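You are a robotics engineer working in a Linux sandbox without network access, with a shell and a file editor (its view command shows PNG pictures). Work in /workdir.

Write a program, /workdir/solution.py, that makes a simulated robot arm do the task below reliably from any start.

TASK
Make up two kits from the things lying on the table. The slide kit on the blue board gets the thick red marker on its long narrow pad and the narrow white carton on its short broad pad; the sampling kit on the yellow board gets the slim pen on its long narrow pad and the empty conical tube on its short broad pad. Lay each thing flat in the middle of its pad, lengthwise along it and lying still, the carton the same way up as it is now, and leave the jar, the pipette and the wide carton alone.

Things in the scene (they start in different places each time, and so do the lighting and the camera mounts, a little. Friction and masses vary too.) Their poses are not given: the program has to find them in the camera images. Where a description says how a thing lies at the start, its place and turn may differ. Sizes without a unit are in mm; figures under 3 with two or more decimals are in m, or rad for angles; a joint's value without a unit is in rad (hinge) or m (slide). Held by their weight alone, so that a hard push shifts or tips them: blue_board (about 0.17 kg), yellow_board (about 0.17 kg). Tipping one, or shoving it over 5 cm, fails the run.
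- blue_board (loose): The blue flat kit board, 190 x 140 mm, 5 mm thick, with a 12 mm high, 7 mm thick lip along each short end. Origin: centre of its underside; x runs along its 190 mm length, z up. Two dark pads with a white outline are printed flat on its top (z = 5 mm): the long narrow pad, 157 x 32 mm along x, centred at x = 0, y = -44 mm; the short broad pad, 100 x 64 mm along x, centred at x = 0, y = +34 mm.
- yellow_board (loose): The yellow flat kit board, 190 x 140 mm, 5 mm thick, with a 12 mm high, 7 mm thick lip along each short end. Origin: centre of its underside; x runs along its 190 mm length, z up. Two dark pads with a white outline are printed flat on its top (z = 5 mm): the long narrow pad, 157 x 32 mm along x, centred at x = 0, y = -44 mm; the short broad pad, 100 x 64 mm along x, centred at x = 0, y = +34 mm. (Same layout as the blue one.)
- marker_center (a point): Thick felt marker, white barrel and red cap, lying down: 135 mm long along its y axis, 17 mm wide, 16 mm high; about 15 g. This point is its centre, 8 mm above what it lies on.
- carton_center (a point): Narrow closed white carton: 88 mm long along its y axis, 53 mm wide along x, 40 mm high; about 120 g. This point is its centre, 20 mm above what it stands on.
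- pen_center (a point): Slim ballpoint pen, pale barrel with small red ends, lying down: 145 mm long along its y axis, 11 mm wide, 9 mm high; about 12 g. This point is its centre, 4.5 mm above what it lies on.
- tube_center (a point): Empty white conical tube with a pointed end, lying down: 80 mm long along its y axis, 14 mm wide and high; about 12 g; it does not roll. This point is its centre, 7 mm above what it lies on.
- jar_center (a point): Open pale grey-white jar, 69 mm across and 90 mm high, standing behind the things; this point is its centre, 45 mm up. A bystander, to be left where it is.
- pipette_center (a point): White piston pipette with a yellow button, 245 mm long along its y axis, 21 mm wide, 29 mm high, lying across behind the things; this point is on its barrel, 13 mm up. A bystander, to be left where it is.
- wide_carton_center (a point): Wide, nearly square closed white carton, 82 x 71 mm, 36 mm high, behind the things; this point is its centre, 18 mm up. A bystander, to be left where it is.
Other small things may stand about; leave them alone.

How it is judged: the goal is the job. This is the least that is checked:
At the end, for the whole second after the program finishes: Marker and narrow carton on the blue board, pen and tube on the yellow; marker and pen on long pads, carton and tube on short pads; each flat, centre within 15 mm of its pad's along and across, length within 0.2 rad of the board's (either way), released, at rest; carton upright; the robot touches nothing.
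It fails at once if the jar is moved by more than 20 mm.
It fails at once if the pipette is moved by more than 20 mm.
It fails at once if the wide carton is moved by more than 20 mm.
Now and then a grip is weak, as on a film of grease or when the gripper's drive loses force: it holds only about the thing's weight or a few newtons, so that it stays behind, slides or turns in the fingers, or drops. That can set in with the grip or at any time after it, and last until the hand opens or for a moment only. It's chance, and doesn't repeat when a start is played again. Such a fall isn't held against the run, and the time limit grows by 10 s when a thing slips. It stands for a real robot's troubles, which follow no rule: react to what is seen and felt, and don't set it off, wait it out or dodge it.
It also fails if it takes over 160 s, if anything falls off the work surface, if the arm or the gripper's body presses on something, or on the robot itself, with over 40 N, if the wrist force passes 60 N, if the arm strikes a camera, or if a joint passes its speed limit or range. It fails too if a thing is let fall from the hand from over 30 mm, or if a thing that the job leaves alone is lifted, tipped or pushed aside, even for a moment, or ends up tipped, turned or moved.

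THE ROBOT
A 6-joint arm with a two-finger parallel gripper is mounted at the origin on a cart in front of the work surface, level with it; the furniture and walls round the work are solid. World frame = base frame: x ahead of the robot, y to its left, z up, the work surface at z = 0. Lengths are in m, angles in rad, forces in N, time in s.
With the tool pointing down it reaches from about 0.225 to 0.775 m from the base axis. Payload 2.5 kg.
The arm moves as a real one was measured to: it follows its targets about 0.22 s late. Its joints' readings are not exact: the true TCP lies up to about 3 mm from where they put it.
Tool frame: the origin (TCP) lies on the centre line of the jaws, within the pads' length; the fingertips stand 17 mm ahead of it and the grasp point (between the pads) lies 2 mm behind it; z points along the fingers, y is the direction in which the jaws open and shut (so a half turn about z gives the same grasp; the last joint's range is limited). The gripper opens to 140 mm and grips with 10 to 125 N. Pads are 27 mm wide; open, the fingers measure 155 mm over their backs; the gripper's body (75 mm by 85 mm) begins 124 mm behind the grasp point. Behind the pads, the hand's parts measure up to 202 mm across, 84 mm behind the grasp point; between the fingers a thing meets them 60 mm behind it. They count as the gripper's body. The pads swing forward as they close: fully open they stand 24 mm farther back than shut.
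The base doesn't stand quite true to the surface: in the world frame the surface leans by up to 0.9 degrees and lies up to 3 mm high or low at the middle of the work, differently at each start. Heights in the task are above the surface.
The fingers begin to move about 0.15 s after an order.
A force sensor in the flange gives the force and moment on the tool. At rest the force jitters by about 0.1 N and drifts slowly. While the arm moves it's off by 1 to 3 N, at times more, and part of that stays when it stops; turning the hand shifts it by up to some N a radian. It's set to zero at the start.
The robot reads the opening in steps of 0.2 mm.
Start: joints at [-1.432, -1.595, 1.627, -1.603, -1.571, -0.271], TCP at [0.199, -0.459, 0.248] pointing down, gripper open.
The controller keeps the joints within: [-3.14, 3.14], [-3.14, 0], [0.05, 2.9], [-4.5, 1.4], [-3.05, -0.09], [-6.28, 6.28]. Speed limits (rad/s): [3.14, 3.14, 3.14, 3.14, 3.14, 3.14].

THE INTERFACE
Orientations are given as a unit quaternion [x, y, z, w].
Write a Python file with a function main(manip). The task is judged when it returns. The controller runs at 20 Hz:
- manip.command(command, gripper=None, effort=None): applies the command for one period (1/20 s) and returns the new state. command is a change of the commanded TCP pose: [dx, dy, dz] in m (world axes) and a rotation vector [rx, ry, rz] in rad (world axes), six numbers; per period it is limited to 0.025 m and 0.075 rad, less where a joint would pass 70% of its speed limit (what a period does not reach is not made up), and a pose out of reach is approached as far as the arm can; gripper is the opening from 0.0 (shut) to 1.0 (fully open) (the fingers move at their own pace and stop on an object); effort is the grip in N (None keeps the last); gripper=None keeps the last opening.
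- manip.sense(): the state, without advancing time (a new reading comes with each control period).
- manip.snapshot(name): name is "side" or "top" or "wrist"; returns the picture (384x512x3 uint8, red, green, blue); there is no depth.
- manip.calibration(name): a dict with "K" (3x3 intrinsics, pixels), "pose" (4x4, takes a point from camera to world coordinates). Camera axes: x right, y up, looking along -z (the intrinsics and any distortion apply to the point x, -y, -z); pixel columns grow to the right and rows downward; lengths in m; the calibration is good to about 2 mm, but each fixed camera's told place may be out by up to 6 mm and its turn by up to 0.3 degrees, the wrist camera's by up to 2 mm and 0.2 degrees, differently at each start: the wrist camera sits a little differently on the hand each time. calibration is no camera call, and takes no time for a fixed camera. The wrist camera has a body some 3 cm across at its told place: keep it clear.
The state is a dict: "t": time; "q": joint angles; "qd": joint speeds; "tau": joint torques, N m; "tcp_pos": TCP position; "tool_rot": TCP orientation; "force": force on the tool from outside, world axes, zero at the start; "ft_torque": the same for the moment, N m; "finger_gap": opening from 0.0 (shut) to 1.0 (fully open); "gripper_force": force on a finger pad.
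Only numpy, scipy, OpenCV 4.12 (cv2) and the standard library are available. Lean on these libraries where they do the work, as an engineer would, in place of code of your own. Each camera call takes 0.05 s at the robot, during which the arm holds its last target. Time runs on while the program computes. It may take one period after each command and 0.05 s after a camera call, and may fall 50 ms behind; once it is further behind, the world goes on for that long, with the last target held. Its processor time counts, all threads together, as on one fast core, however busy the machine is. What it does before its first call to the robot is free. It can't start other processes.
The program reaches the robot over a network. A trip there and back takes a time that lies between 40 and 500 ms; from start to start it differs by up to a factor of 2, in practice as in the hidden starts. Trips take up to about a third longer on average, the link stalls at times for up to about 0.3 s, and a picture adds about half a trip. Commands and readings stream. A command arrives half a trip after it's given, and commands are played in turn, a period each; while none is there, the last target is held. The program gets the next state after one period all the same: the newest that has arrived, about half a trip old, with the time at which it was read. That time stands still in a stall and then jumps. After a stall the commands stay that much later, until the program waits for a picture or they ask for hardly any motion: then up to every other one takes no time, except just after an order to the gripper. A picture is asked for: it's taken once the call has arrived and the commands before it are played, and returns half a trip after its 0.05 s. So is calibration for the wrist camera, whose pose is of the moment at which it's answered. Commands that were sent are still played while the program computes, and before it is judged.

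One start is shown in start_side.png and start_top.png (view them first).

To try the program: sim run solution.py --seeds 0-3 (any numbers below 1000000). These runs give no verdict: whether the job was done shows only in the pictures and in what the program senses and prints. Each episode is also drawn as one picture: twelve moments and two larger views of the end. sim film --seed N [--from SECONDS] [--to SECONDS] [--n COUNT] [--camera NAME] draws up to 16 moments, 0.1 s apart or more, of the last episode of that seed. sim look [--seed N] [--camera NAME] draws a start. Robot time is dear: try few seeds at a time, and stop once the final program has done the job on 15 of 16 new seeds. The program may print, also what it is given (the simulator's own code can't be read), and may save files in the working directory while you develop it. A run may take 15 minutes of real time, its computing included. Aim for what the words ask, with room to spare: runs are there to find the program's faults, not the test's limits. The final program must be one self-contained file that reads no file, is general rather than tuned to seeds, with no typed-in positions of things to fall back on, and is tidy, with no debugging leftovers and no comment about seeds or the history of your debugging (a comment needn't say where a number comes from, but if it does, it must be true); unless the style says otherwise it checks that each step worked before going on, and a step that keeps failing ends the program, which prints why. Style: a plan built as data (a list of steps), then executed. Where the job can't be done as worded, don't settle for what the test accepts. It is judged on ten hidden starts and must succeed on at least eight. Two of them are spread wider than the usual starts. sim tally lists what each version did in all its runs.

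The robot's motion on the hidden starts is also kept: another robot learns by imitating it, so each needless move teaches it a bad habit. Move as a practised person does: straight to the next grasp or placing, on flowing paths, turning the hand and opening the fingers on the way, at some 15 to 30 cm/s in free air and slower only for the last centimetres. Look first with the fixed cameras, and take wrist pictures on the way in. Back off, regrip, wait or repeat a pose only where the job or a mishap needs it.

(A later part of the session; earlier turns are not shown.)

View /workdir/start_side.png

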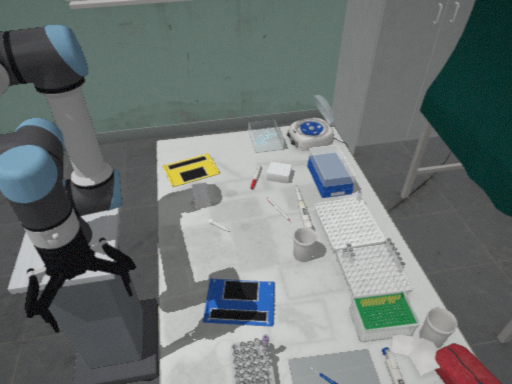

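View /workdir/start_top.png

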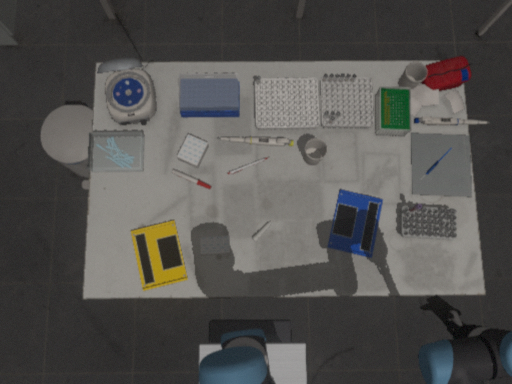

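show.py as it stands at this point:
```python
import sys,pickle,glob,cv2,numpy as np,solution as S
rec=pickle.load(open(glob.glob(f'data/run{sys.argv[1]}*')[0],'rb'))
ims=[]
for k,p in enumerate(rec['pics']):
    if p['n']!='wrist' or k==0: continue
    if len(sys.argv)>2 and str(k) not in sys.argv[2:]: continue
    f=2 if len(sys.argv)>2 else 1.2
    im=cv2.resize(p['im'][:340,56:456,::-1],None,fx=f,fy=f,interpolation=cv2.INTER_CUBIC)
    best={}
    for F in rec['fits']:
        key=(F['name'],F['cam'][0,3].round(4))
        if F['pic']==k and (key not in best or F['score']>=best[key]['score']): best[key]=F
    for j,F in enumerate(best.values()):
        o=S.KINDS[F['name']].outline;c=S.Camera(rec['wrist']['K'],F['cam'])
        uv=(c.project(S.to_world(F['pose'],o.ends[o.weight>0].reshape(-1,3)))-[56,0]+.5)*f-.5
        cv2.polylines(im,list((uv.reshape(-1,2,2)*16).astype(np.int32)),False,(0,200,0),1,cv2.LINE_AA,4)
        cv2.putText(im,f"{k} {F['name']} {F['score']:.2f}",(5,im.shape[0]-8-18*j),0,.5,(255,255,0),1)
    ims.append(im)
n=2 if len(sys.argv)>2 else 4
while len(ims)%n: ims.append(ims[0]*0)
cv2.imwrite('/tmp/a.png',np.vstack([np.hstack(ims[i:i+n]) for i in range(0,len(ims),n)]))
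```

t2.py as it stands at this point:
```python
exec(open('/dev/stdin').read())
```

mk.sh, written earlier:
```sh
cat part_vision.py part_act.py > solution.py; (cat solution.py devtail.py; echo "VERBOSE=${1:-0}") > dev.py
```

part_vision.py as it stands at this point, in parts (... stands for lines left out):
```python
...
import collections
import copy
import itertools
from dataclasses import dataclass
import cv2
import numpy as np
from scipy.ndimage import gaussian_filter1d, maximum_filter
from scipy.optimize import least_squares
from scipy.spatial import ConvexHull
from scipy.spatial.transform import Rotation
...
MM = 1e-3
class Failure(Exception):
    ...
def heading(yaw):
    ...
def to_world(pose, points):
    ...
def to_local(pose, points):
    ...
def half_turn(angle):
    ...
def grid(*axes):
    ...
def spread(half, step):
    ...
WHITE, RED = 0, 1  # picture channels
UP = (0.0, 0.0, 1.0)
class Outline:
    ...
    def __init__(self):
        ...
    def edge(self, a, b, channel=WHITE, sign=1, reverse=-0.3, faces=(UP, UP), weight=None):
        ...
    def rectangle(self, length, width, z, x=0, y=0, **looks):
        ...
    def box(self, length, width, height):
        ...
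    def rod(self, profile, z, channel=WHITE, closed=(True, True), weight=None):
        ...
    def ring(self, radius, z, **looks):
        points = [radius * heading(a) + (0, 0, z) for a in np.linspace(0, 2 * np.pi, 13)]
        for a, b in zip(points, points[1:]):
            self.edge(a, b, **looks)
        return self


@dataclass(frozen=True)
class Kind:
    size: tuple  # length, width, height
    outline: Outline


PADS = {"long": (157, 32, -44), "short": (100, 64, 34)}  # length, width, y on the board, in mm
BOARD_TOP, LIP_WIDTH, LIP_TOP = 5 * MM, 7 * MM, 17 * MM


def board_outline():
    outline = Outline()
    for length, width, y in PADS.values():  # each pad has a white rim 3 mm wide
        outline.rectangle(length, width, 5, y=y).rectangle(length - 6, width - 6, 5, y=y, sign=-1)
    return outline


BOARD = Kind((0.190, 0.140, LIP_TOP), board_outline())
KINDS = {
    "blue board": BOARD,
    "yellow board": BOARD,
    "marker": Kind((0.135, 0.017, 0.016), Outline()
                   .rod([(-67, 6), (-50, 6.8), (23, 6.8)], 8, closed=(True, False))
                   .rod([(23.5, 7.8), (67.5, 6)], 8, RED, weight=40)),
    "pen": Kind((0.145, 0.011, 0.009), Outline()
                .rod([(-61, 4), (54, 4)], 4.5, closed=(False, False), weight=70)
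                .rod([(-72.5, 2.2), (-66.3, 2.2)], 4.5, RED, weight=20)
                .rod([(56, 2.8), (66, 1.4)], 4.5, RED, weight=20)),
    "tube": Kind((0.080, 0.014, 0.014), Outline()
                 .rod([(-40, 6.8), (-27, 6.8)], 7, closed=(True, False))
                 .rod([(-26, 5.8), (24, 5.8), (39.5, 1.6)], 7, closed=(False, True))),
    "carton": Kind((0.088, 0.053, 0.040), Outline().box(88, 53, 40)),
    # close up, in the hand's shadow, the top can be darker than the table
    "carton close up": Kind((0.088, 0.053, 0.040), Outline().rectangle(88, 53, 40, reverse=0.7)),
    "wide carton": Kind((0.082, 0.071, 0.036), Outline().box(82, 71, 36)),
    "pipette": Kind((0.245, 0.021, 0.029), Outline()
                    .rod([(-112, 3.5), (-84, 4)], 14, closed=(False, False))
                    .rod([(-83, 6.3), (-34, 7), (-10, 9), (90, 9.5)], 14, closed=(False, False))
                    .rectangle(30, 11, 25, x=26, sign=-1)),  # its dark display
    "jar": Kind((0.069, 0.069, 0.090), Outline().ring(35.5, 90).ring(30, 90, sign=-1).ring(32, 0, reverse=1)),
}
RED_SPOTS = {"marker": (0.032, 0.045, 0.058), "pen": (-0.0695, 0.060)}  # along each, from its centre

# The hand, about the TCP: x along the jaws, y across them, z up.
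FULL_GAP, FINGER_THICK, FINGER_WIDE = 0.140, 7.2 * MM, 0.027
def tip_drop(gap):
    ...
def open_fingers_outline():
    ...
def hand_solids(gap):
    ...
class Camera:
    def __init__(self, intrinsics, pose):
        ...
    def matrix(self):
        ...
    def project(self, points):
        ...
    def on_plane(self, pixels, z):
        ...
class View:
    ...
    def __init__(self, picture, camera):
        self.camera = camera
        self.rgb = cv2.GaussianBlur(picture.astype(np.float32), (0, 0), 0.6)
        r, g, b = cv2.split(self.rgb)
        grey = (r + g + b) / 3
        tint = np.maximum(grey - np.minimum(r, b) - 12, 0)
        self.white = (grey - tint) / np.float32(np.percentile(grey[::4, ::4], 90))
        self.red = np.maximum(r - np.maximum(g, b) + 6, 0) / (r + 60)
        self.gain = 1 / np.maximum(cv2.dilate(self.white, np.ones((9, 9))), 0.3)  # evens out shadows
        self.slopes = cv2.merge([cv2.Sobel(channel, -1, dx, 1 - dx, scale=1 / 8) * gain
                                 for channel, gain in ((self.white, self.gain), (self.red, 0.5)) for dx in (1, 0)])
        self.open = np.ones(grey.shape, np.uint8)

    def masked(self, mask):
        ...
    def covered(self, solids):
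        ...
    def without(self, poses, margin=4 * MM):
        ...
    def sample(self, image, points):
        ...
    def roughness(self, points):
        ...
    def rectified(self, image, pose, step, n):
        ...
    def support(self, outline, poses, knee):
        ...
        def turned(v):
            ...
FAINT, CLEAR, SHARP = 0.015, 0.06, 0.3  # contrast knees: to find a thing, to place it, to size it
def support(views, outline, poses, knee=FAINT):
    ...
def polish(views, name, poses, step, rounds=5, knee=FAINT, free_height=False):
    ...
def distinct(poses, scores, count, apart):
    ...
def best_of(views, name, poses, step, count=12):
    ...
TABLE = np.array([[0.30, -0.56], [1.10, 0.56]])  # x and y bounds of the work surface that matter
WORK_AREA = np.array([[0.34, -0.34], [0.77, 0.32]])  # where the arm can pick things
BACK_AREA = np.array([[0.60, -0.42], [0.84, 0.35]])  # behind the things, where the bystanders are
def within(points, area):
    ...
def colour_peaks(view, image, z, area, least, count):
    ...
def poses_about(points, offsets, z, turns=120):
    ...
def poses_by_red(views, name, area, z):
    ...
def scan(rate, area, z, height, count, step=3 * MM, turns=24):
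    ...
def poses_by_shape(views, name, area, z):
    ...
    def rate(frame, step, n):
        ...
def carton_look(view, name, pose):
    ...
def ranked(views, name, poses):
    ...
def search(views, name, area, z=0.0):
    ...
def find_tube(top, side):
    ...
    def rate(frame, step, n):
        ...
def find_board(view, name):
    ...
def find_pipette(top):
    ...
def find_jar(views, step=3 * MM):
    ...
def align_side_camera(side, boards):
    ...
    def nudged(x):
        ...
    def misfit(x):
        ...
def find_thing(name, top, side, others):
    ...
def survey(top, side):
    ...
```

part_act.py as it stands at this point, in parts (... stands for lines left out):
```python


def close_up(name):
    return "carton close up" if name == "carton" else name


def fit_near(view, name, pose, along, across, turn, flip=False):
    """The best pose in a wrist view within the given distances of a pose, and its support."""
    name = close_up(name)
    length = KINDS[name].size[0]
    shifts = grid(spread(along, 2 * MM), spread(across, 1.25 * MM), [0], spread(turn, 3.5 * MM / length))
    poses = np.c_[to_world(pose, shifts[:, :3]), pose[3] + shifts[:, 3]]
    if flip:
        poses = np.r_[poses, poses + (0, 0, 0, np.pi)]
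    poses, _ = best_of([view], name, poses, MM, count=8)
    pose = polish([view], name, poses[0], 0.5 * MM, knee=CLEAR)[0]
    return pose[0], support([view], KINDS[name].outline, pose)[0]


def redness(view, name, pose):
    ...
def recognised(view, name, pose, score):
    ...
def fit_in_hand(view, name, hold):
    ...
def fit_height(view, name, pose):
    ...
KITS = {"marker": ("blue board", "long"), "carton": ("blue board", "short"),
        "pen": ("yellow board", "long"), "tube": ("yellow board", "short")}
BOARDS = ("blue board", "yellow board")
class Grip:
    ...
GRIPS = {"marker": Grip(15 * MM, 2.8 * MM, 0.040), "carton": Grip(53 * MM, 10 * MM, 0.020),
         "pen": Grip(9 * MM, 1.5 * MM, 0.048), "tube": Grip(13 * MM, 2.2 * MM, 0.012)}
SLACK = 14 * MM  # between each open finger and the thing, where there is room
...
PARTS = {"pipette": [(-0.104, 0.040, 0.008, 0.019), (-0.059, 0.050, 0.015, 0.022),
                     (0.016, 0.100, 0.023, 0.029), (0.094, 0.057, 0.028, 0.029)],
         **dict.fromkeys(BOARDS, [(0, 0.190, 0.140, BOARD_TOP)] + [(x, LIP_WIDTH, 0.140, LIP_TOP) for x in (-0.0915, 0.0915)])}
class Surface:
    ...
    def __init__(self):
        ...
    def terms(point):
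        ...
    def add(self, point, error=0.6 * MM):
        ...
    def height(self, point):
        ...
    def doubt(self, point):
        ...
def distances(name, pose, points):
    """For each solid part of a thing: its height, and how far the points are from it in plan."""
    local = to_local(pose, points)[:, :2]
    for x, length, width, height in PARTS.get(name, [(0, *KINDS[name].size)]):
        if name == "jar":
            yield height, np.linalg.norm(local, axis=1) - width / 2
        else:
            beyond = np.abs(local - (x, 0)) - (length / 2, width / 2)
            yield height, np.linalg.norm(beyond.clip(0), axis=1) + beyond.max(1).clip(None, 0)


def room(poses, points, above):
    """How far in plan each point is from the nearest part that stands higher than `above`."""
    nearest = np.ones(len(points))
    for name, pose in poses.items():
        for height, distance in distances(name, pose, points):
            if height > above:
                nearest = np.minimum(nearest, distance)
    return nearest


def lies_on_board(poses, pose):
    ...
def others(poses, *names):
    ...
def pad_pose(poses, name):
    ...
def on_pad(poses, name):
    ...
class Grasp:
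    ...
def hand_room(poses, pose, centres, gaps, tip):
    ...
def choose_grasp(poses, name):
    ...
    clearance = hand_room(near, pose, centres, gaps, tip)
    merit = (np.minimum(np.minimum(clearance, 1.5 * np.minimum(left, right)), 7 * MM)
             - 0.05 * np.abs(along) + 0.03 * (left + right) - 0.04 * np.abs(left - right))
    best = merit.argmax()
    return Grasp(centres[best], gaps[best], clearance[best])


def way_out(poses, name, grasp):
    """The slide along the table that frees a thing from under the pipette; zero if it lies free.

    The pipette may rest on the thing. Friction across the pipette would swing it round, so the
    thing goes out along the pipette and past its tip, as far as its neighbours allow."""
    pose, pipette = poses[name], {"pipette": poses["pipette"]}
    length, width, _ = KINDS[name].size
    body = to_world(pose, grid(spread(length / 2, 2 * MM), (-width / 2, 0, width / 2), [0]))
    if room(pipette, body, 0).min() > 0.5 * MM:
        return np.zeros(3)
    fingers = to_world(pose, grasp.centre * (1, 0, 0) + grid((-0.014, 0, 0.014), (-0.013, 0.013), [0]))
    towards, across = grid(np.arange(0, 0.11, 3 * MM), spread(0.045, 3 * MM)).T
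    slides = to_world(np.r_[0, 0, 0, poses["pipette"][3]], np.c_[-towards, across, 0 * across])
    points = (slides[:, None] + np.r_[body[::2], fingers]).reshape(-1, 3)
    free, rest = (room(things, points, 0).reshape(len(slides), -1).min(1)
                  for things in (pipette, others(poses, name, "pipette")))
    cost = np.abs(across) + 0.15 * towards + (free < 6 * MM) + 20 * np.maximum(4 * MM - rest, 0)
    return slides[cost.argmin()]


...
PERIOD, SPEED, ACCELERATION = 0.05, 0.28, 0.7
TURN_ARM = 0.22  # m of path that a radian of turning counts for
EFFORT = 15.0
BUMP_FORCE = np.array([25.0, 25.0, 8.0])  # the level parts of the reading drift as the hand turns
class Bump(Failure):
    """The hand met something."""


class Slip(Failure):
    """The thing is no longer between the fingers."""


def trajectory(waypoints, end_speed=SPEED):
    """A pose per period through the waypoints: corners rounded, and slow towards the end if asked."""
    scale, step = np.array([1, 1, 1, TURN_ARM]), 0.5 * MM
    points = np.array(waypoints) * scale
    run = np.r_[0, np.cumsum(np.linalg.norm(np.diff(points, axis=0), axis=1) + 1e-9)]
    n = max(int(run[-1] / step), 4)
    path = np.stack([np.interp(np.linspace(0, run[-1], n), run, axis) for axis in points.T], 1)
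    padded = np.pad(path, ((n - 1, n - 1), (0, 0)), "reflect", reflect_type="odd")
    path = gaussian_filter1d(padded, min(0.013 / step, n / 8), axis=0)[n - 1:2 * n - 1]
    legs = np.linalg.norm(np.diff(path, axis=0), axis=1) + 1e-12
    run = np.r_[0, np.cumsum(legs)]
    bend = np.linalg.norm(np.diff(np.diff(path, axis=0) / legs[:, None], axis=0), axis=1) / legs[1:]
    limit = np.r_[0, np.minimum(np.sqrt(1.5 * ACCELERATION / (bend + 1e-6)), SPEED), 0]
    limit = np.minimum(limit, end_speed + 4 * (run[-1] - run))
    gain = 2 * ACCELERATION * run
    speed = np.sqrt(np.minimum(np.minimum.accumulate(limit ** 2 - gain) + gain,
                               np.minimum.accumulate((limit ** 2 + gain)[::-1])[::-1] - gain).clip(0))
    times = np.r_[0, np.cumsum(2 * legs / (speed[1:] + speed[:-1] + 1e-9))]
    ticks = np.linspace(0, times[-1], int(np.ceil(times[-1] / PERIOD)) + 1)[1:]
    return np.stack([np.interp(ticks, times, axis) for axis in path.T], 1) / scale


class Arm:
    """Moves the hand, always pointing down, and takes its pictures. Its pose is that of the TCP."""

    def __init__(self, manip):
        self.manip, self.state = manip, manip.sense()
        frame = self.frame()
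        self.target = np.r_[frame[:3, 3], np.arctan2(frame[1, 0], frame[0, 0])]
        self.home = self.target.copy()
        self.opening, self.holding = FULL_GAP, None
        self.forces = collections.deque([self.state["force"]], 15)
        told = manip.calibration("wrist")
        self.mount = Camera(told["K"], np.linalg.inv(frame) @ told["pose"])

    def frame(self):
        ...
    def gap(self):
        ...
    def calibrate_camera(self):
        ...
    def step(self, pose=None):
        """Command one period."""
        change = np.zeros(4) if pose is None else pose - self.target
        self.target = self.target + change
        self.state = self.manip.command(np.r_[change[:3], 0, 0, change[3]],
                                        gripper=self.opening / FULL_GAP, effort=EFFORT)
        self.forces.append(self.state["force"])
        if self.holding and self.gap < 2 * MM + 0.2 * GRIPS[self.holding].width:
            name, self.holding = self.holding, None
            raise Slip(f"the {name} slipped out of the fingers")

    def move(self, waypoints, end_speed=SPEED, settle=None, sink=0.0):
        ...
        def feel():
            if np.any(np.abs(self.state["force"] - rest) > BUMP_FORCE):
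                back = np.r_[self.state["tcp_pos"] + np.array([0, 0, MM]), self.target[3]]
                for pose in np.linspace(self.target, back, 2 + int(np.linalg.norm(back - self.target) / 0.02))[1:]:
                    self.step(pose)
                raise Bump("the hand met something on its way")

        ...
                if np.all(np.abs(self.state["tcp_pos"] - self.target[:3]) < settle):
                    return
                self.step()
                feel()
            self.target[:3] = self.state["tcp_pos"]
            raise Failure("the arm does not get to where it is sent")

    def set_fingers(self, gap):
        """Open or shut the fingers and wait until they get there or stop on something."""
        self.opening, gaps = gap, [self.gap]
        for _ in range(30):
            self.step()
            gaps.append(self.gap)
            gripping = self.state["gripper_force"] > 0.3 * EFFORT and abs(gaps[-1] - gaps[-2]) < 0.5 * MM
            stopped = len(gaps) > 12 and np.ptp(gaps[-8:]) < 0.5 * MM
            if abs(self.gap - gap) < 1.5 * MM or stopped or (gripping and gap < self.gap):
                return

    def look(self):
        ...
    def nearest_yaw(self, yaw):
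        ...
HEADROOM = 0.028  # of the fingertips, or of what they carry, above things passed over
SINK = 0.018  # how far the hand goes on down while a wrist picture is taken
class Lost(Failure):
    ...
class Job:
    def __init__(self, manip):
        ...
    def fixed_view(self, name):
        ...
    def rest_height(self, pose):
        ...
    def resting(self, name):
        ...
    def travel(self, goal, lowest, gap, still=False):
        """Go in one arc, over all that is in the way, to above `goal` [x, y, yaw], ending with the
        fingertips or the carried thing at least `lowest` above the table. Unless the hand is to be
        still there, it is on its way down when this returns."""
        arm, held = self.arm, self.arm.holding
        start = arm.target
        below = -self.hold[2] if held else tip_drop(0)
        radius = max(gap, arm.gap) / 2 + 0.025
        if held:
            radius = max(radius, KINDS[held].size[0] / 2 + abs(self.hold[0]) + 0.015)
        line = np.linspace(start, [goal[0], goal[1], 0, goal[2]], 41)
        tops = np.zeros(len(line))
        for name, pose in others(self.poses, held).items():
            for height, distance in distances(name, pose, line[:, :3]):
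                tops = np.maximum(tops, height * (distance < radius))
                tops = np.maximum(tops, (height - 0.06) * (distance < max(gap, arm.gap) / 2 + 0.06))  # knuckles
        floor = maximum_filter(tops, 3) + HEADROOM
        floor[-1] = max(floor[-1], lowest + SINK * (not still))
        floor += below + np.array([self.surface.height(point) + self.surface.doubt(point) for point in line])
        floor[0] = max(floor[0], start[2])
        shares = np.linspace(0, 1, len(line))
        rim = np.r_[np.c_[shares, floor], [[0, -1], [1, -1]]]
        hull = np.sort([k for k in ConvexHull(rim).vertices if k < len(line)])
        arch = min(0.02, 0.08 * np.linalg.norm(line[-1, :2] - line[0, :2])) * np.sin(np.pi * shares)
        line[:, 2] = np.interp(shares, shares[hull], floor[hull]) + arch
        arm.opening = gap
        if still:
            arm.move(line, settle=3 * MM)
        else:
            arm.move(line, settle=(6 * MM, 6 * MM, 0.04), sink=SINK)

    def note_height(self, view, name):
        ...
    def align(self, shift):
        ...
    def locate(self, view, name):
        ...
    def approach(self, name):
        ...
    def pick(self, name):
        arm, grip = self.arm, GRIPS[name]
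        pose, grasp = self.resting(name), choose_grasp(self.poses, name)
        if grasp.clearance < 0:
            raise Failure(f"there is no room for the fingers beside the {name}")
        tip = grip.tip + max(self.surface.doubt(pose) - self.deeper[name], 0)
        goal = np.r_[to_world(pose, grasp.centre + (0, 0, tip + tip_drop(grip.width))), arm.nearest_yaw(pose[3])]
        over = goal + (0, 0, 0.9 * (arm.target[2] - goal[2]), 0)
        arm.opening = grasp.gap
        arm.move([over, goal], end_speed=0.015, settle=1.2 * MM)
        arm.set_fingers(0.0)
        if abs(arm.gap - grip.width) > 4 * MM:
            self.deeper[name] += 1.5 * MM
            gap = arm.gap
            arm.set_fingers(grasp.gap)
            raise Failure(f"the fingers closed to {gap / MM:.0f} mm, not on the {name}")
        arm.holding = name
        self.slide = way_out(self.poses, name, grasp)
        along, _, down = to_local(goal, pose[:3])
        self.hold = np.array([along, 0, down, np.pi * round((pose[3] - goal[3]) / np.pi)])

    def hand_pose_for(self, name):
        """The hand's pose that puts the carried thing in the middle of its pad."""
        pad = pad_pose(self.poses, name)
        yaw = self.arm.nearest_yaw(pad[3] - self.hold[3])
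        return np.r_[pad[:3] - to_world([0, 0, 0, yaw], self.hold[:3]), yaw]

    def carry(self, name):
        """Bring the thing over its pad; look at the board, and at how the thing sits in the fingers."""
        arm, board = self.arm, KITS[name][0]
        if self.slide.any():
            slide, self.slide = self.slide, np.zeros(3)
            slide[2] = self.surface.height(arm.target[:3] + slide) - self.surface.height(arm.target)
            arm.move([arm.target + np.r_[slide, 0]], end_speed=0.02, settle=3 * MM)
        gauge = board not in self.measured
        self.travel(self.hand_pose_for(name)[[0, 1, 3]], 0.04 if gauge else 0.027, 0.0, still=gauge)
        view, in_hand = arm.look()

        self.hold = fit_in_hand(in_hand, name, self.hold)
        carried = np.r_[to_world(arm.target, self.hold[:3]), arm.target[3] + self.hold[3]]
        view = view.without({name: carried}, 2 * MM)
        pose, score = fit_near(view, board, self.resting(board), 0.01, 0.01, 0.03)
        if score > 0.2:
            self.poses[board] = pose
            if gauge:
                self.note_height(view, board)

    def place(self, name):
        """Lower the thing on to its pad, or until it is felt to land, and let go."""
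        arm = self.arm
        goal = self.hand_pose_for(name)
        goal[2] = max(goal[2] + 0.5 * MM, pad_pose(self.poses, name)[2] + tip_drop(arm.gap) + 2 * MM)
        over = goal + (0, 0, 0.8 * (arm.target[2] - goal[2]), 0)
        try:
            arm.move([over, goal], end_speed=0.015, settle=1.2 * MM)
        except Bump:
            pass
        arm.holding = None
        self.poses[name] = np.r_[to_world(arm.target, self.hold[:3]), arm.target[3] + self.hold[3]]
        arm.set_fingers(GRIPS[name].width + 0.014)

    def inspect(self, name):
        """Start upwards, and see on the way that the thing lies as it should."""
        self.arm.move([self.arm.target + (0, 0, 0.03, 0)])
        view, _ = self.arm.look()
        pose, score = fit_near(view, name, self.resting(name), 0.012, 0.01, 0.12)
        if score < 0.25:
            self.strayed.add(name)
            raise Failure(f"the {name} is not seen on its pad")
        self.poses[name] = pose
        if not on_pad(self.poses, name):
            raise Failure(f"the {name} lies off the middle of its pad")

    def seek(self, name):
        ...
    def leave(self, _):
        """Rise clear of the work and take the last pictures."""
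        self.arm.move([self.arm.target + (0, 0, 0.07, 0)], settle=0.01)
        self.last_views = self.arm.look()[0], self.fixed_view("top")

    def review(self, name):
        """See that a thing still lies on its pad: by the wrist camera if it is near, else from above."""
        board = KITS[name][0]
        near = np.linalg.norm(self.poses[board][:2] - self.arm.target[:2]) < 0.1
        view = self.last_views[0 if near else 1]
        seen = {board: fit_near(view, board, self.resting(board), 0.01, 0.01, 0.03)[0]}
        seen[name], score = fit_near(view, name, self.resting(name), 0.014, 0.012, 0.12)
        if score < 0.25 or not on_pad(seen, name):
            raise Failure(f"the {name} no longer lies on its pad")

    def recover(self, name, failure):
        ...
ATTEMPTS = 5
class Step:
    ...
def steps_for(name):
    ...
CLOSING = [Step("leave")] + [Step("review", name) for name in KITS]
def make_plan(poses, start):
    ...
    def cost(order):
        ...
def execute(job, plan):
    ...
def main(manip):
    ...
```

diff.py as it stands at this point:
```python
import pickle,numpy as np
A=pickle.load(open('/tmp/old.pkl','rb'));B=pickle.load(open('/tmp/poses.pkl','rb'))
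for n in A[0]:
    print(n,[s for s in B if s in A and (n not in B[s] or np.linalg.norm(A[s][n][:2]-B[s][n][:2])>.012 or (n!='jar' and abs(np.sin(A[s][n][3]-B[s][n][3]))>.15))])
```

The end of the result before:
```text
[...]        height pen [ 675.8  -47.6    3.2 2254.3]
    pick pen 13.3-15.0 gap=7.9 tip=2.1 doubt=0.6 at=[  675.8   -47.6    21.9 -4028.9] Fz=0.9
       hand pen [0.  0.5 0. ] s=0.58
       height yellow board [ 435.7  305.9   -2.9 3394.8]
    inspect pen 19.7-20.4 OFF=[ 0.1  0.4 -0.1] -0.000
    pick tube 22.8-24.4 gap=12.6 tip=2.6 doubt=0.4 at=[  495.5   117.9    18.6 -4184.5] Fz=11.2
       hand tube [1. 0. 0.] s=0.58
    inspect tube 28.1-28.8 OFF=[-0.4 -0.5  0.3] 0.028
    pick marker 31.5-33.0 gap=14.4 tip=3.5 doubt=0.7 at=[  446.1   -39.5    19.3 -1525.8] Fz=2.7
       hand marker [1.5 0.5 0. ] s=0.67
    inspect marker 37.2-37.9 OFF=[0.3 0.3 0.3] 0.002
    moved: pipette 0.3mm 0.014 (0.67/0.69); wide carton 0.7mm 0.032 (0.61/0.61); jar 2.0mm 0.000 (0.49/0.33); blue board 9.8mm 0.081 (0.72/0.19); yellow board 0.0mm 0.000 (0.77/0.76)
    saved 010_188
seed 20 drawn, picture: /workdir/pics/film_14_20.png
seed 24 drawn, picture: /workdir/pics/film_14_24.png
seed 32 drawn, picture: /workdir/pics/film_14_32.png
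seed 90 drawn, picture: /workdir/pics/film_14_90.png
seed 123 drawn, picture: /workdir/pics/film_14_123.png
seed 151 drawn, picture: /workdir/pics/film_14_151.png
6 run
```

```bash
cd /workdir; python3 show.py 007 9 10 11 12; cp /tmp/a.png /tmp/b.png;  python3 show.py 008 12 13; cp /tmp/a.png /tmp/c.png; python3 show.py 010 15 17; python3 -c "
import cv2,numpy as np
cv2.imwrite('/tmp/a.png',np.vstack([cv2.imread('/tmp/c.png'),cv2.imread('/tmp/a.png')]))
import pickle,glob
for k,pp in (('007',(9,10,11,12)),('008',(12,13)),('010',(15,16,17))):
  r=pickle.load(open(glob.glob(f'data/run{k}*')[0],'rb'))
  for F in r['fits']:
    if F['pic'] in pp: print(k,F['pic'],F['name'],(F['prior']*1000).round(1),(F['pose']*1000).round(1),round(F['score'],2))
  print(r['poses']['jar'])
"
```

View /tmp/b.png

View /tmp/a.png

```text
007 9 marker [ 681.5 -184.5    4.1 2761.2] [ 681.4 -183.2    4.1 2765.1] 0.58
007 10 marker [-32.    0.  -20.7   0. ] [-30.5   0.5 -20.7   0. ] 0.29
007 10 blue board [ 521.7 -361.7    6.8   23.4] [ 520.1 -362.3    6.8   26.9] 0.41
007 11 marker [ 521.3 -406.3   12.3 3168.5] [ 510.4 -406.2   12.3 3176.1] 0.63
007 12 blue board [ 520.1 -362.3    6.8   26.9] [ 520.1 -362.3    6.8   25.6] 0.67
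007 12 marker [ 510.4 -406.2   12.3 3176.1] [ 523.1 -405.8   12.3 3180.4] 0.77
[ 0.68646116 -0.25970817  0.         -0.00852174]
008 12 tube [ 653.6 -254.     4.9 1701.7] [ 660.9 -251.8    4.9 4791.9] 0.74
008 13 tube [ 660.9 -251.8    4.9 4791.9] [ 662.2 -252.     4.9 4787. ] 0.68
[ 0.73445863 -0.2324073   0.         -0.04828986]
010 16 blue board [ 596.1 -223.2    2.   122. ] [ 596.1 -223.5    2.   123.1] 0.74
010 16 marker [ 601.8 -266.5    7.2  124.2] [ 601.5 -266.5    7.2  126.7] 0.86
010 16 blue board [ 596.1 -223.2    2.   122. ] [ 596.1 -223.5    2.   123.1] 0.74
010 16 carton [ 591.8 -188.8    6.8  106.6] [ 583.5 -190.9    6.8  116.4] 0.69
010 17 blue board [ 596.1 -223.2    2.   122. ] [ 597.1 -225.2    2.   119.4] 0.52
010 17 carton [ 591.8 -188.8    6.8  106.6] [ 592.7 -189.9    6.8  109.3] 0.86
[ 0.77694407 -0.28561973  0.          0.16075942]
```

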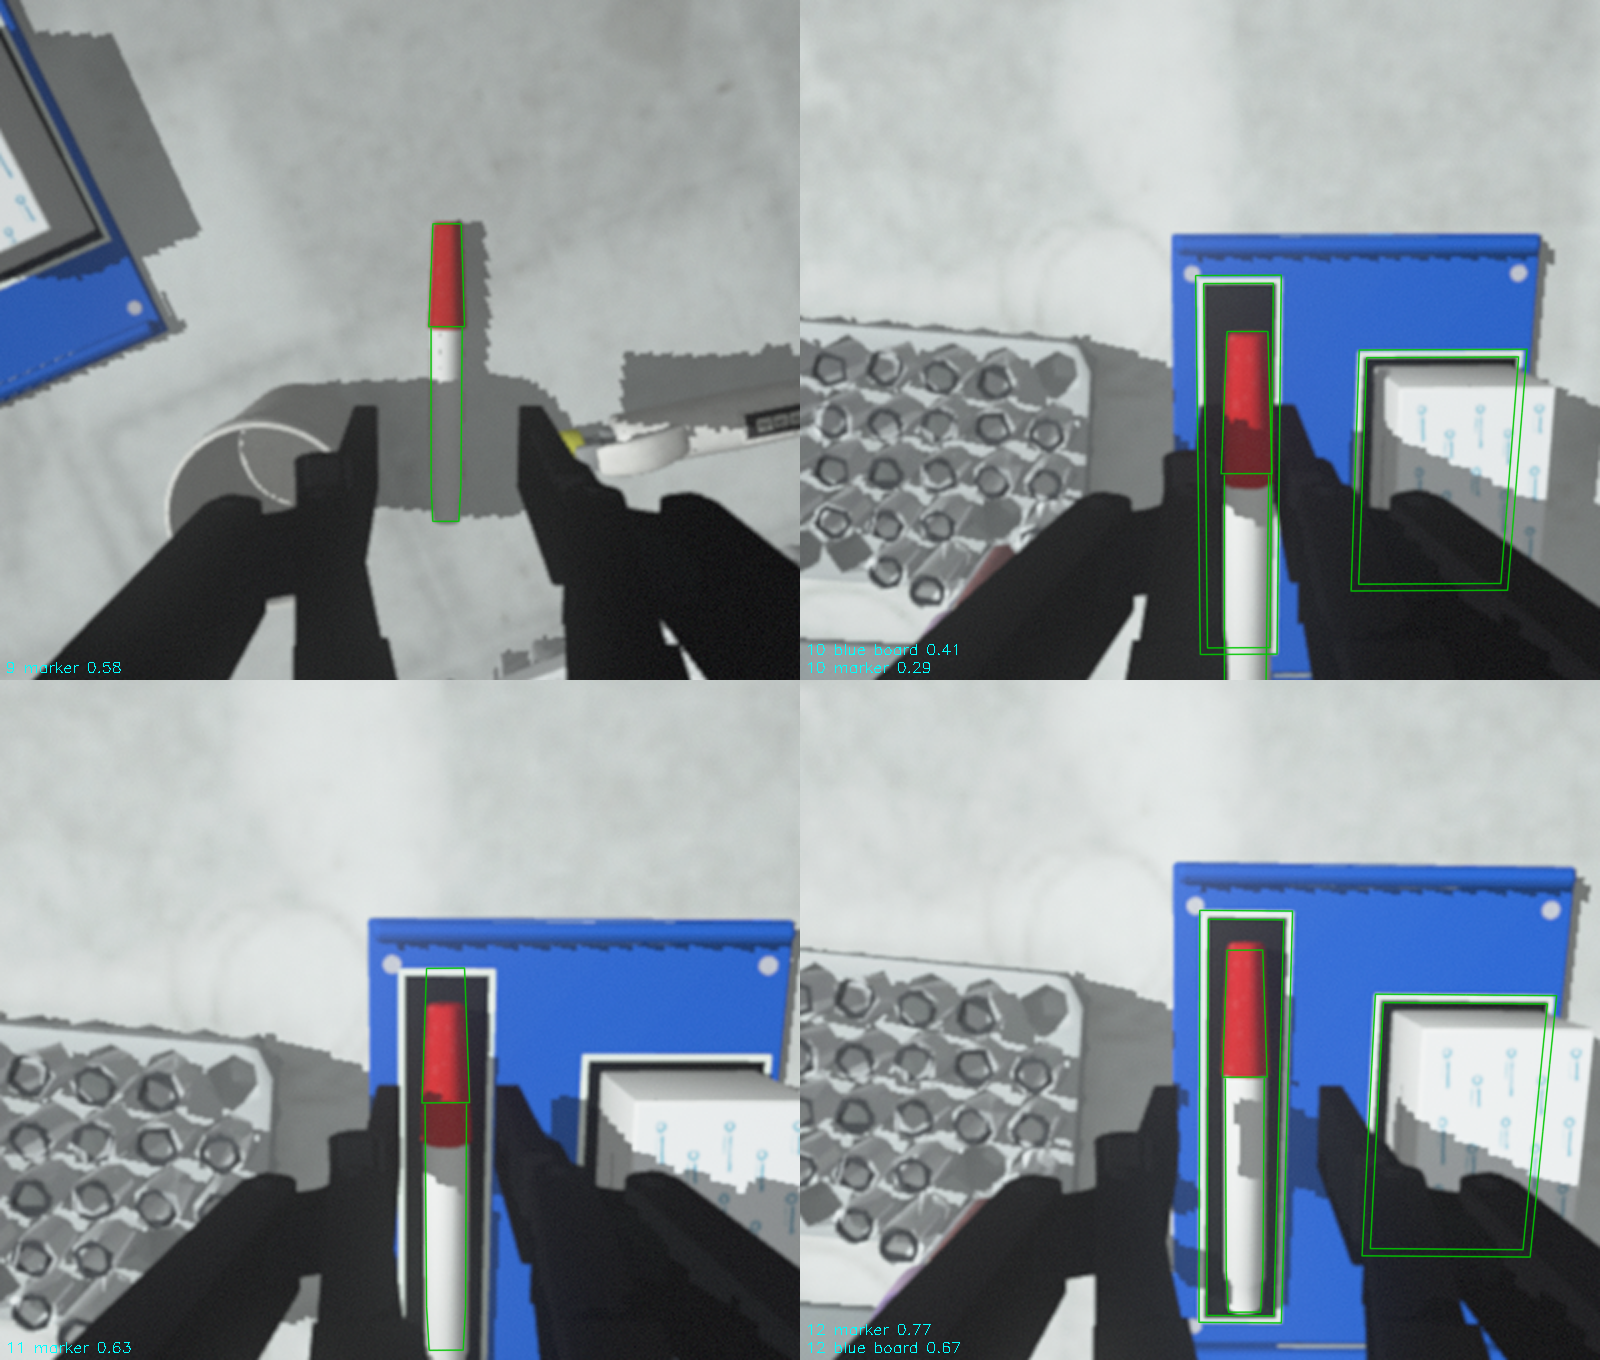

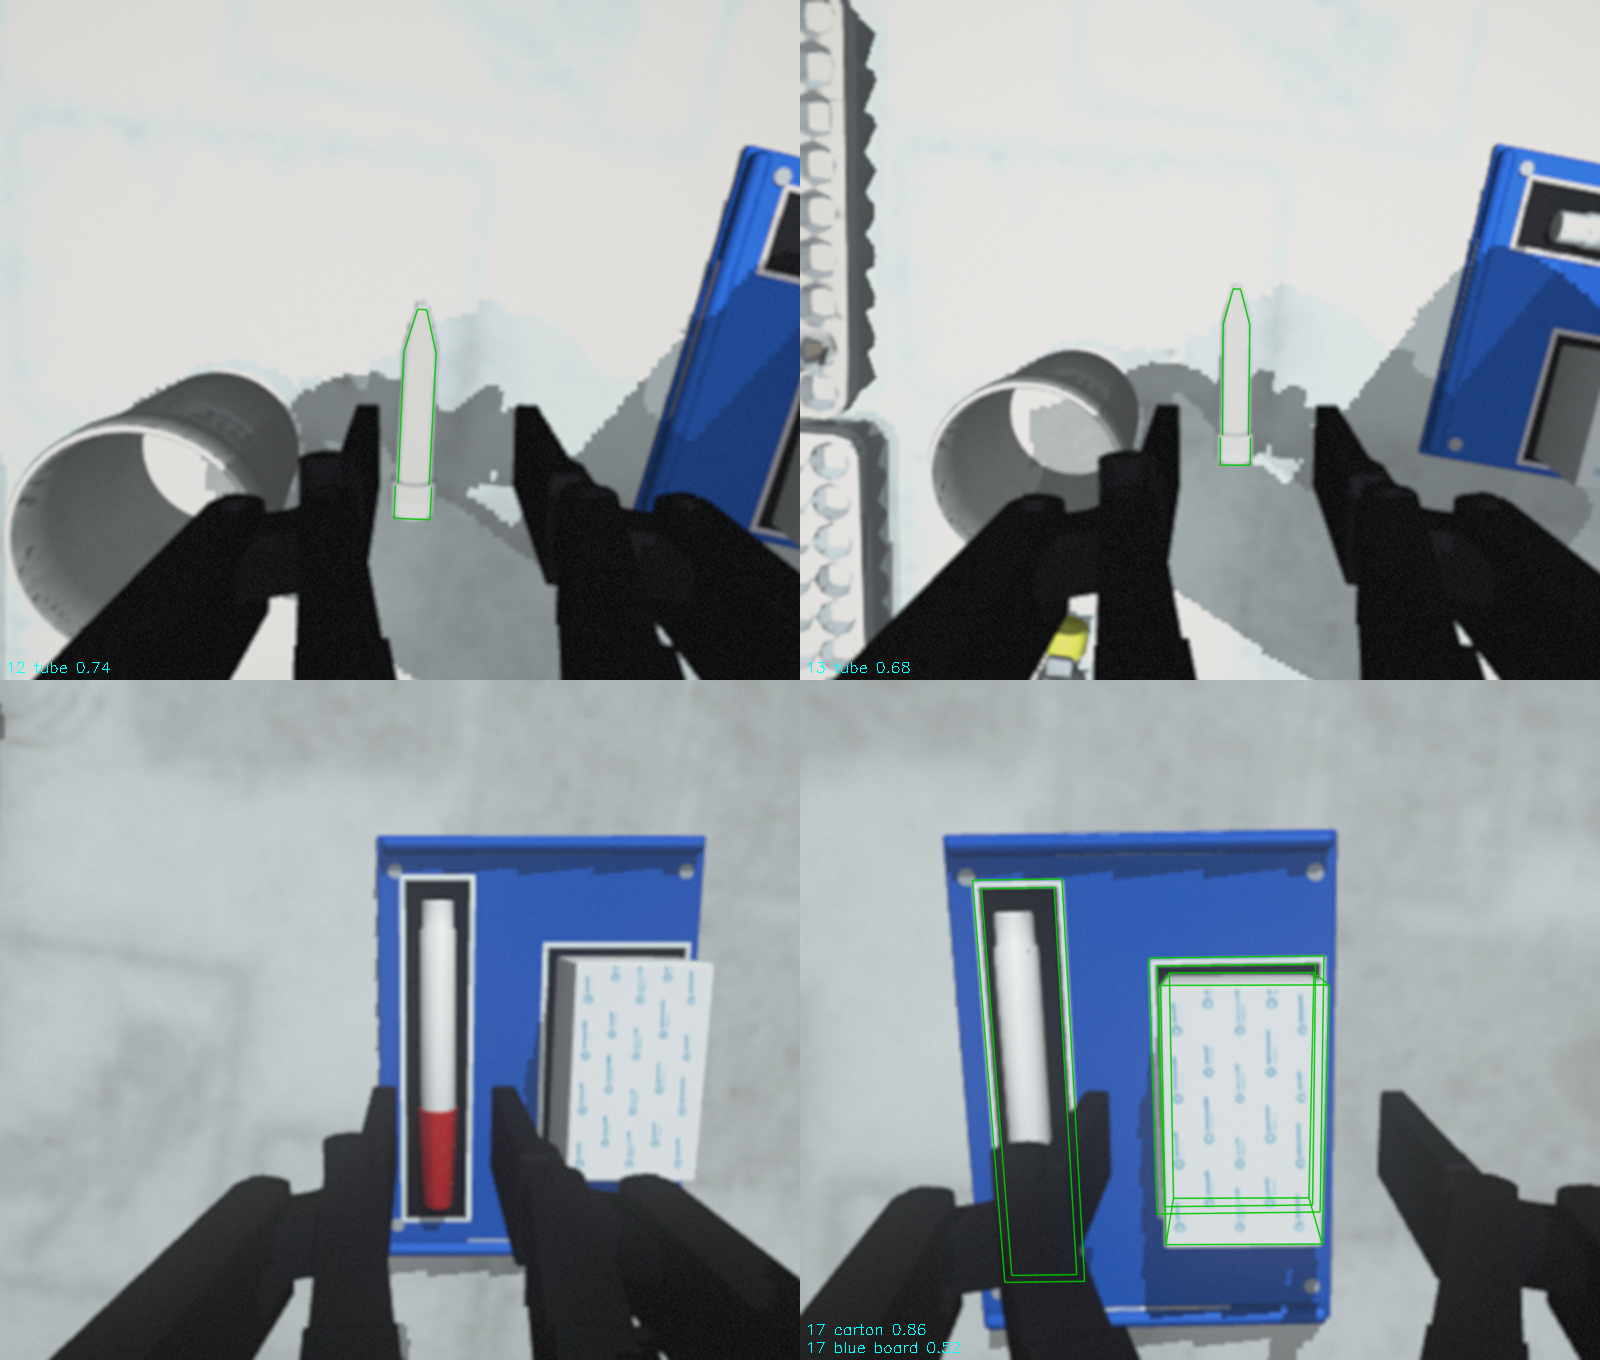

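```bash
cd /workdir; python3 - <<'E'
s=open('part_vision.py').read()
s=s.replace("np.maximum(r - np.maximum(g, b) + 6, 0) / (r + 60)","np.maximum(r - np.maximum(g, b) + 4, 0) / (1.2 * r + 25)")
s=s.replace("""                   .rod([(-67, 6), (-50, 6.8), (23, 6.8)], 8, closed=(True, False))
                   .rod([(23.5, 7.8), (67.5, 6)], 8, RED, weight=40)),""","""                   .rod([(-67, 5.8), (-54, 6.8), (22, 6.8)], 8, closed=(False, False))
                   .rod([(22.5, 7.8), (67.5, 6)], 8, RED, closed=(False, False), weight=40)
                   .edge((-67.5, 5, 12), (-67.5, -5, 12), weight=25)
                   .edge((22.5, 6, 14), (22.5, -6, 14), RED, weight=40)
                   .edge((67.5, -5, 12), (67.5, 5, 12), RED, weight=40)),""")
open('part_vision.py','w').write(s)

s=open('part_act.py').read()
s=s.replace('''def fit_near(view, name, pose, along, across, turn, flip=False):
    """The best pose in a wrist view within the given distances of a pose, and its support."""''','''def fit_near(view, name, pose, along, across, turn, flip=False, lead=0.0):
    """The best pose in a view within the given distances of a pose, and its support. Poses well
    away from the given one must lead by `lead`."""''')
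s=s.replace('''    poses, _ = best_of([view], name, poses, MM, count=8)
    pose = polish([view], name, poses[0], 0.5 * MM, knee=CLEAR)[0]
''','''    poses, scores = best_of([view], name, poses, MM, count=12)
    away = np.minimum(np.linalg.norm(poses[:, :2] - pose[:2], axis=1) / (8 * MM), 1)
    pose = polish([view], name, poses[np.argmax(scores - lead * away ** 2)], 0.5 * MM, knee=CLEAR)[0]
''')
s=s.replace("self.resting(name), 0.012, 0.01, 0.12)","self.resting(name), 0.012, 0.01, 0.12, lead=0.1)").replace("self.resting(name), 0.014, 0.012, 0.12)","self.resting(name), 0.014, 0.012, 0.12, lead=0.15)")
s=s.replace("yield height, np.linalg.norm(local, axis=1) - width / 2","yield height, np.linalg.norm(local, axis=1) - width / 2 - 2 * MM  # only the fixed cameras place it")
a=s.index("@dataclass\nclass Grasp"); b=s.index("def way_out")
s=s[:a]+'''@dataclass
class Grasp:
    centre: np.ndarray  # of the fingertips, in the thing's frame
    gap: float
    lean: float  # of the hand, towards the thing's left
    clearance: float


def choose_grasp(poses, name):
    """Where to grip and how far to open: centred, upright and roomy, as far as the neighbours allow.
    Next to the jar the knuckles are kept off it by leaning, or by holding the carton higher up."""
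    grip, pose = GRIPS[name], poses[name]
    near = {other: p for other, p in others(poses, name).items() if np.linalg.norm(p[:2] - pose[:2]) < 0.26}
    leans, lifts = [0], [0]
    if "jar" in near and np.linalg.norm(near["jar"][:2] - pose[:2]) < 0.13:
        leans, lifts = ([0], [0, 0.018]) if name == "carton" else (spread(0.16, 0.08), [0])
    slacks = np.array([1, 2, 3.5, 6, 9, SLACK / MM]) * MM
    along, left, right, lean, lift = grid(spread(grip.span, 4 * MM), slacks, slacks, leans, lifts).T
    gap, across = grip.width + left + right, (left - right) / 2
    floor = grip.tip + BOARD_TOP * lies_on_board(poses, pose)

    clearance, square = np.ones(len(gap)), grid(spread(1, 0.5), spread(1, 0.25), [0])
    for half_length, beyond_pad, bottom, middle in ((FINGER_WIDE / 2, FINGER_THICK, -MM, 0.01), (0.019, 0.034, 0.064, 0.075)):
        centres = np.c_[along, across + middle * lean, 0 * gap]
        halves = np.c_[np.full(len(gap), half_length), gap / 2 + beyond_pad, 0 * gap]
        points = to_world(pose, (centres[:, None] + square * halves[:, None]).reshape(-1, 3))
        above = np.repeat(floor + lift + bottom, len(square))
        clearance = np.minimum(clearance, room(near, points, above).reshape(len(gap), -1).min(1))

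    rise = (gap / 2 + FINGER_THICK) * np.abs(lean)  # keeps the lower fingertip off the table
    merit = (np.minimum(np.minimum(clearance, 1.5 * np.minimum(left, right)), 7 * MM)
             - 0.05 * np.abs(along) + 0.03 * (left + right) - 0.04 * np.abs(left - right)
             - 0.006 * np.abs(lean) - 0.08 * lift - (rise > grip.width / 2 - grip.tip - 1.2 * MM))
    k = merit.argmax()
    return Grasp(np.array([along[k], across[k], lift[k] + rise[k]]), gap[k], lean[k], clearance[k])


'''+s[b:]
s=s.replace('''            if height > above:
                nearest = np.minimum(nearest, distance)''','''            nearest = np.where(height > above, np.minimum(nearest, distance), nearest)''')
# five-coordinate arm poses
s=s.replace("np.array([1, 1, 1, TURN_ARM]), 0.5 * MM","np.array([1, 1, 1, TURN_ARM, TURN_ARM]), 0.5 * MM")
s=s.replace('''    """Moves the hand, always pointing down, and takes its pictures. Its pose is that of the TCP."""''','''    """Moves the hand and takes its pictures. Its pose is the TCP's, with the hand's lean added."""''')
s=s.replace("np.arctan2(frame[1, 0], frame[0, 0])]","np.arctan2(frame[1, 0], frame[0, 0]), 0]")
s=s.replace('''        change = np.zeros(4) if pose is None else pose - self.target
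        self.target = self.target + change
        self.state = self.manip.command(np.r_[change[:3], 0, 0, change[3]],
                                        gripper=self.opening / FULL_GAP, effort=EFFORT)
''','''        pose = self.target if pose is None else pose
        old, new = (Rotation.from_euler("ZX", [p[3], -p[4]]) for p in (self.target, pose))
        change = np.r_[pose[:3] - self.target[:3], (new * old.inv()).as_rotvec()]
        self.target = np.array(pose)
        self.state = self.manip.command(change, gripper=self.opening / FULL_GAP, effort=EFFORT)
''')
s=s.replace("np.array([0, 0, MM]), self.target[3]]","np.array([0, 0, MM]), self.target[3:]]")
s=s.replace("[goal[0], goal[1], 0, goal[2]], 41","[goal[0], goal[1], 0, goal[2], 0], 41")
s=s.replace("def trajectory(",'''def raised(pose, height):
    return pose + (0, 0, height, 0, 0)


def trajectory(''')
s=s.replace('''        goal = np.r_[to_world(pose, grasp.centre + (0, 0, tip + tip_drop(grip.width))), arm.nearest_yaw(pose[3])]
        over = goal + (0, 0, 0.9 * (arm.target[2] - goal[2]), 0)
        arm.opening = grasp.gap
        arm.move([over, goal], end_speed=0.015, settle=1.2 * MM)
''','''        yaw, drop = arm.nearest_yaw(pose[3]), tip_drop(grip.width)
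        goal = np.r_[to_world(pose, grasp.centre + (0, drop * grasp.lean, tip + drop)),
                     yaw, grasp.lean * np.cos(yaw - pose[3])]
        arm.opening = grasp.gap
        arm.descend(goal)
''')
s=s.replace('''        over = goal + (0, 0, 0.8 * (arm.target[2] - goal[2]), 0)
        try:
            arm.move([over, goal], end_speed=0.015, settle=1.2 * MM)
''','''        try:
            arm.descend(goal)
''')
s=s.replace('''    def set_fingers(''','''    def descend(self, goal):
        """Get over the goal first, then go straight down, gently at the end."""
        self.move([raised(goal, 0.9 * (self.target[2] - goal[2])), goal], end_speed=0.015, settle=1.2 * MM)

    def set_fingers(''')
s=s.replace("self.hold[:3]), yaw]","self.hold[:3]), yaw, 0]").replace("np.r_[slide, 0]]","np.r_[slide, 0, 0]]")
s=s.replace("self.arm.target + (0, 0, 0.03, 0)","raised(self.arm.target, 0.03)").replace("self.arm.target + (0, 0, 0.07, 0)","raised(self.arm.target, 0.07)")
s=s.replace("if grasp.clearance < 0:","if grasp.clearance < -MM:")
open('part_act.py','w').write(s)
E
cat > clr.py <<'E'
import pickle,numpy as np,solution as S,time
P=pickle.load(open('/tmp/poses.pkl','rb'));T=0
for s,p in P.items():
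    t=time.process_time();plan=S.make_plan(p,np.array([.2,-.46]));T+=time.process_time()-t
    sc=dict(p)
    for st in plan:
        if st.action=='pick':
            n=st.thing;g=S.choose_grasp(sc,n);w=S.way_out(sc,n,g)
            sc[n]=S.pad_pose(sc,n)
            pts=S.to_world(sc[n],S.grid(S.spread(.019,.004),np.linspace(-1,1,21)*(S.GRIPS[n].width/2+.007+.034),[0])+[g.centre[0],0,0]);pc=S.room({'jar':sc['jar']},pts,0).min()
            if g.clearance<.006 or w.any() or g.lean or g.centre[2] or pc<.012: print(s,n,(g.centre*1000).round(1),round(g.gap*1000,1),'lean',g.lean,'clr',round(g.clearance*1000,1),w.round(3),'place',round(pc*1000))
print(T/len(P))
E
sh mk.sh; export OMP_NUM_THREADS=1 OPENBLAS_NUM_THREADS=1; cp /tmp/poses.pkl /tmp/old.pkl; python3 ev.py | grep -E 'time|pen|marker'; python3 diff.py; python3 clr.py
cat > t2.py <<'E'
import pickle,glob,numpy as np,solution as S,cv2
np.set_printoptions(precision=1,suppress=True,linewidth=220)
def view(r,F):
    p=r['pics'][F['pic']];v=S.View(p['im'],S.Camera(r['wrist']['K'],r['mount']));v=v.masked(1 - cv2.dilate(v.covered(S.hand_solids(p['b']['finger_gap']*.14)), np.ones((5, 5))))
    v.camera=S.Camera(r['wrist']['K'],F['cam']);return v
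for f in sorted(glob.glob('data/run*')):
    r=pickle.load(open(f,'rb'));o=[]
    for F in {x['pic']:x for x in r['fits'] if x['name']=='marker' and abs(x['cam'][0,3])>.1 and r['pics'][x['pic']]['n']=='wrist' and x['cam'][2,3]<.6}.values():
        if F['pic']>=len(r['pics'])-2 and r['pics'][-1]['n']=='top': continue
        v=view(r,F);p,sc=S.fit_near(v,'marker',F['prior'],.012,.012,.12,lead=.1);q=S.fit_height(v,'marker',p)
        o.append(f"{S.to_local(F['pose'],p[:3])[:2]*1000} {F['score']:.2f}>{sc:.2f} dz{(q[2]-p[2])*1000:.1f} red{S.redness(v,'marker',p).min():.2f}")
    F=[x for x in r['fits'] if x['name']=='pen'];F=[x for x in F if x['pic']==F[0]['pic']][-1];v=view(r,F);q=S.fit_height(v,'pen',F['pose'])
    print(f[8:11],'pen',round(q[2]*1000,1),[e.split()[-2] for e in r['events'] if 'height pen' in e],S.redness(v,'pen',q)*100,' | '.join(o))
E
python3 t2.py
```

```text
time 1.1236642961739132
marker score pct [0.49 0.56 0.74] 155:0.05/0.49 82:0.06/0.54 12:0.08/0.59 6:0.09/0.53 80:0.09/0.56 39:0.09/0.51 79:0.09/0.51 15:0.11/0.58 62:0.11/0.57 143:0.12/0.51
pen score pct [0.29 0.38 0.56] 51:0.29/0.29 8:0.32/0.32 93:0.33/0.33 35:0.35/0.35 15:0.35/0.35 158:0.35/0.35 62:0.37/0.37 61:0.37/0.37 153:0.38/0.38 150:0.38/0.38
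blue board []
yellow board []
pen []
pipette []
jar []
wide carton []
carton []
marker []
tube []
1 pen [0. 0. 0.] 37.0 lean 0.0 clr 19.5 [-0.001  0.039  0.   ] place 811
32 tube [0.  0.  1.4] 20.0 lean 0.08 clr 6.8 [0. 0. 0.] place 429
61 pen [0. 0. 0.] 37.0 lean 0.0 clr 8.9 [-0.006  0.026  0.   ] place 548
65 carton [0. 0. 0.] 81.0 lean 0.0 clr 60.5 [0. 0. 0.] place 10
111 pen [0. 0. 0.] 37.0 lean 0.0 clr 66.9 [0. 0. 0.] place 12
157 tube [0.  0.  1.6] 25.0 lean 0.08 clr 7.6 [0. 0. 0.] place 512
0.08197080883850934
000 pen 1.9 ['1.9'] [60.5 52.9] [1.2 0. ] 0.73>0.76 dz-2.5 red0.60 | [2.2 0.1] 0.81>0.88 dz0.8 red0.60
001 pen 1.1 ['4459.'] [58.8 58.3] [ 1.1 -0.2] 0.56>0.59 dz-5.3 red0.51 | [2.8 0.1] 0.79>0.86 dz3.6 red0.58
002 pen 2.8 ['2.8'] [57.6 58.3] [1.4 0.1] 0.58>0.61 dz-2.2 red0.58 | [ 2.6 -0.1] 0.78>0.86 dz2.6 red0.59
003 pen 2.0 ['3105.'] [39.7 52.1] [-0.6 -0.1] 0.59>0.57 dz-4.1 red0.54 | [-0.7  0.1] 0.84>0.86 dz-0.0 red0.59
004 pen 1.1 ['1.1'] [36.6 45.3] [ 0.8 -0. ] 0.46>0.48 dz-0.5 red0.43 | [2.6 0. ] 0.77>0.86 dz1.7 red0.45
005 pen 2.1 ['2.1'] [39.3 51.8] [-0.2 -2.3] 0.59>0.55 dz-5.1 red0.55 | [-0.5  0. ] 0.84>0.86 dz1.2 red0.59
006 pen 3.7 ['3.5'] [59.7 54.4] [ 1.4 -0. ] 0.72>0.74 dz-2.9 red0.55 | [ 1.6 -0. ] 0.82>0.87 dz-0.6 red0.59
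007 pen 0.6 ['0.7'] [47.9 49.1] [0.8 0. ] 0.58>0.61 dz-5.8 red0.51 | [-10.6  -0.1] 0.63>0.68 dz12.0 red0.43 | [ 2.6 -0. ] 0.77>0.86 dz1.2 red0.52
008 pen 4.7 ['4.7'] [59.6 56.5] [ 0.7 -2.2] 0.48>0.51 dz-0.4 red0.54 | [1.5 0.1] 0.84>0.88 dz-0.2 red0.59
009 pen 0.9 ['0.9'] [59.  57.4] [-0.5  0.2] 0.75>0.68 dz-4.4 red0.60 | [-0.4  0.1] 0.85>0.88 dz1.9 red0.60
010 pen 3.4 ['3.2'] [50.3 48.6] [-0.3  0. ] 0.78>0.74 dz-4.3 red0.50 | [-0.5  0. ] 0.83>0.86 dz0.8 red0.49
011 pen 4.7 ['8332.'] [59.2 56.6] [-0.6  0.1] 0.75>0.79 dz0.8 red0.57 | [1.4 0. ] 0.60>0.61 dz-3.2 red0.57 | [ 2.9 -0. ] 0.77>0.85 dz2.0 red0.59
```

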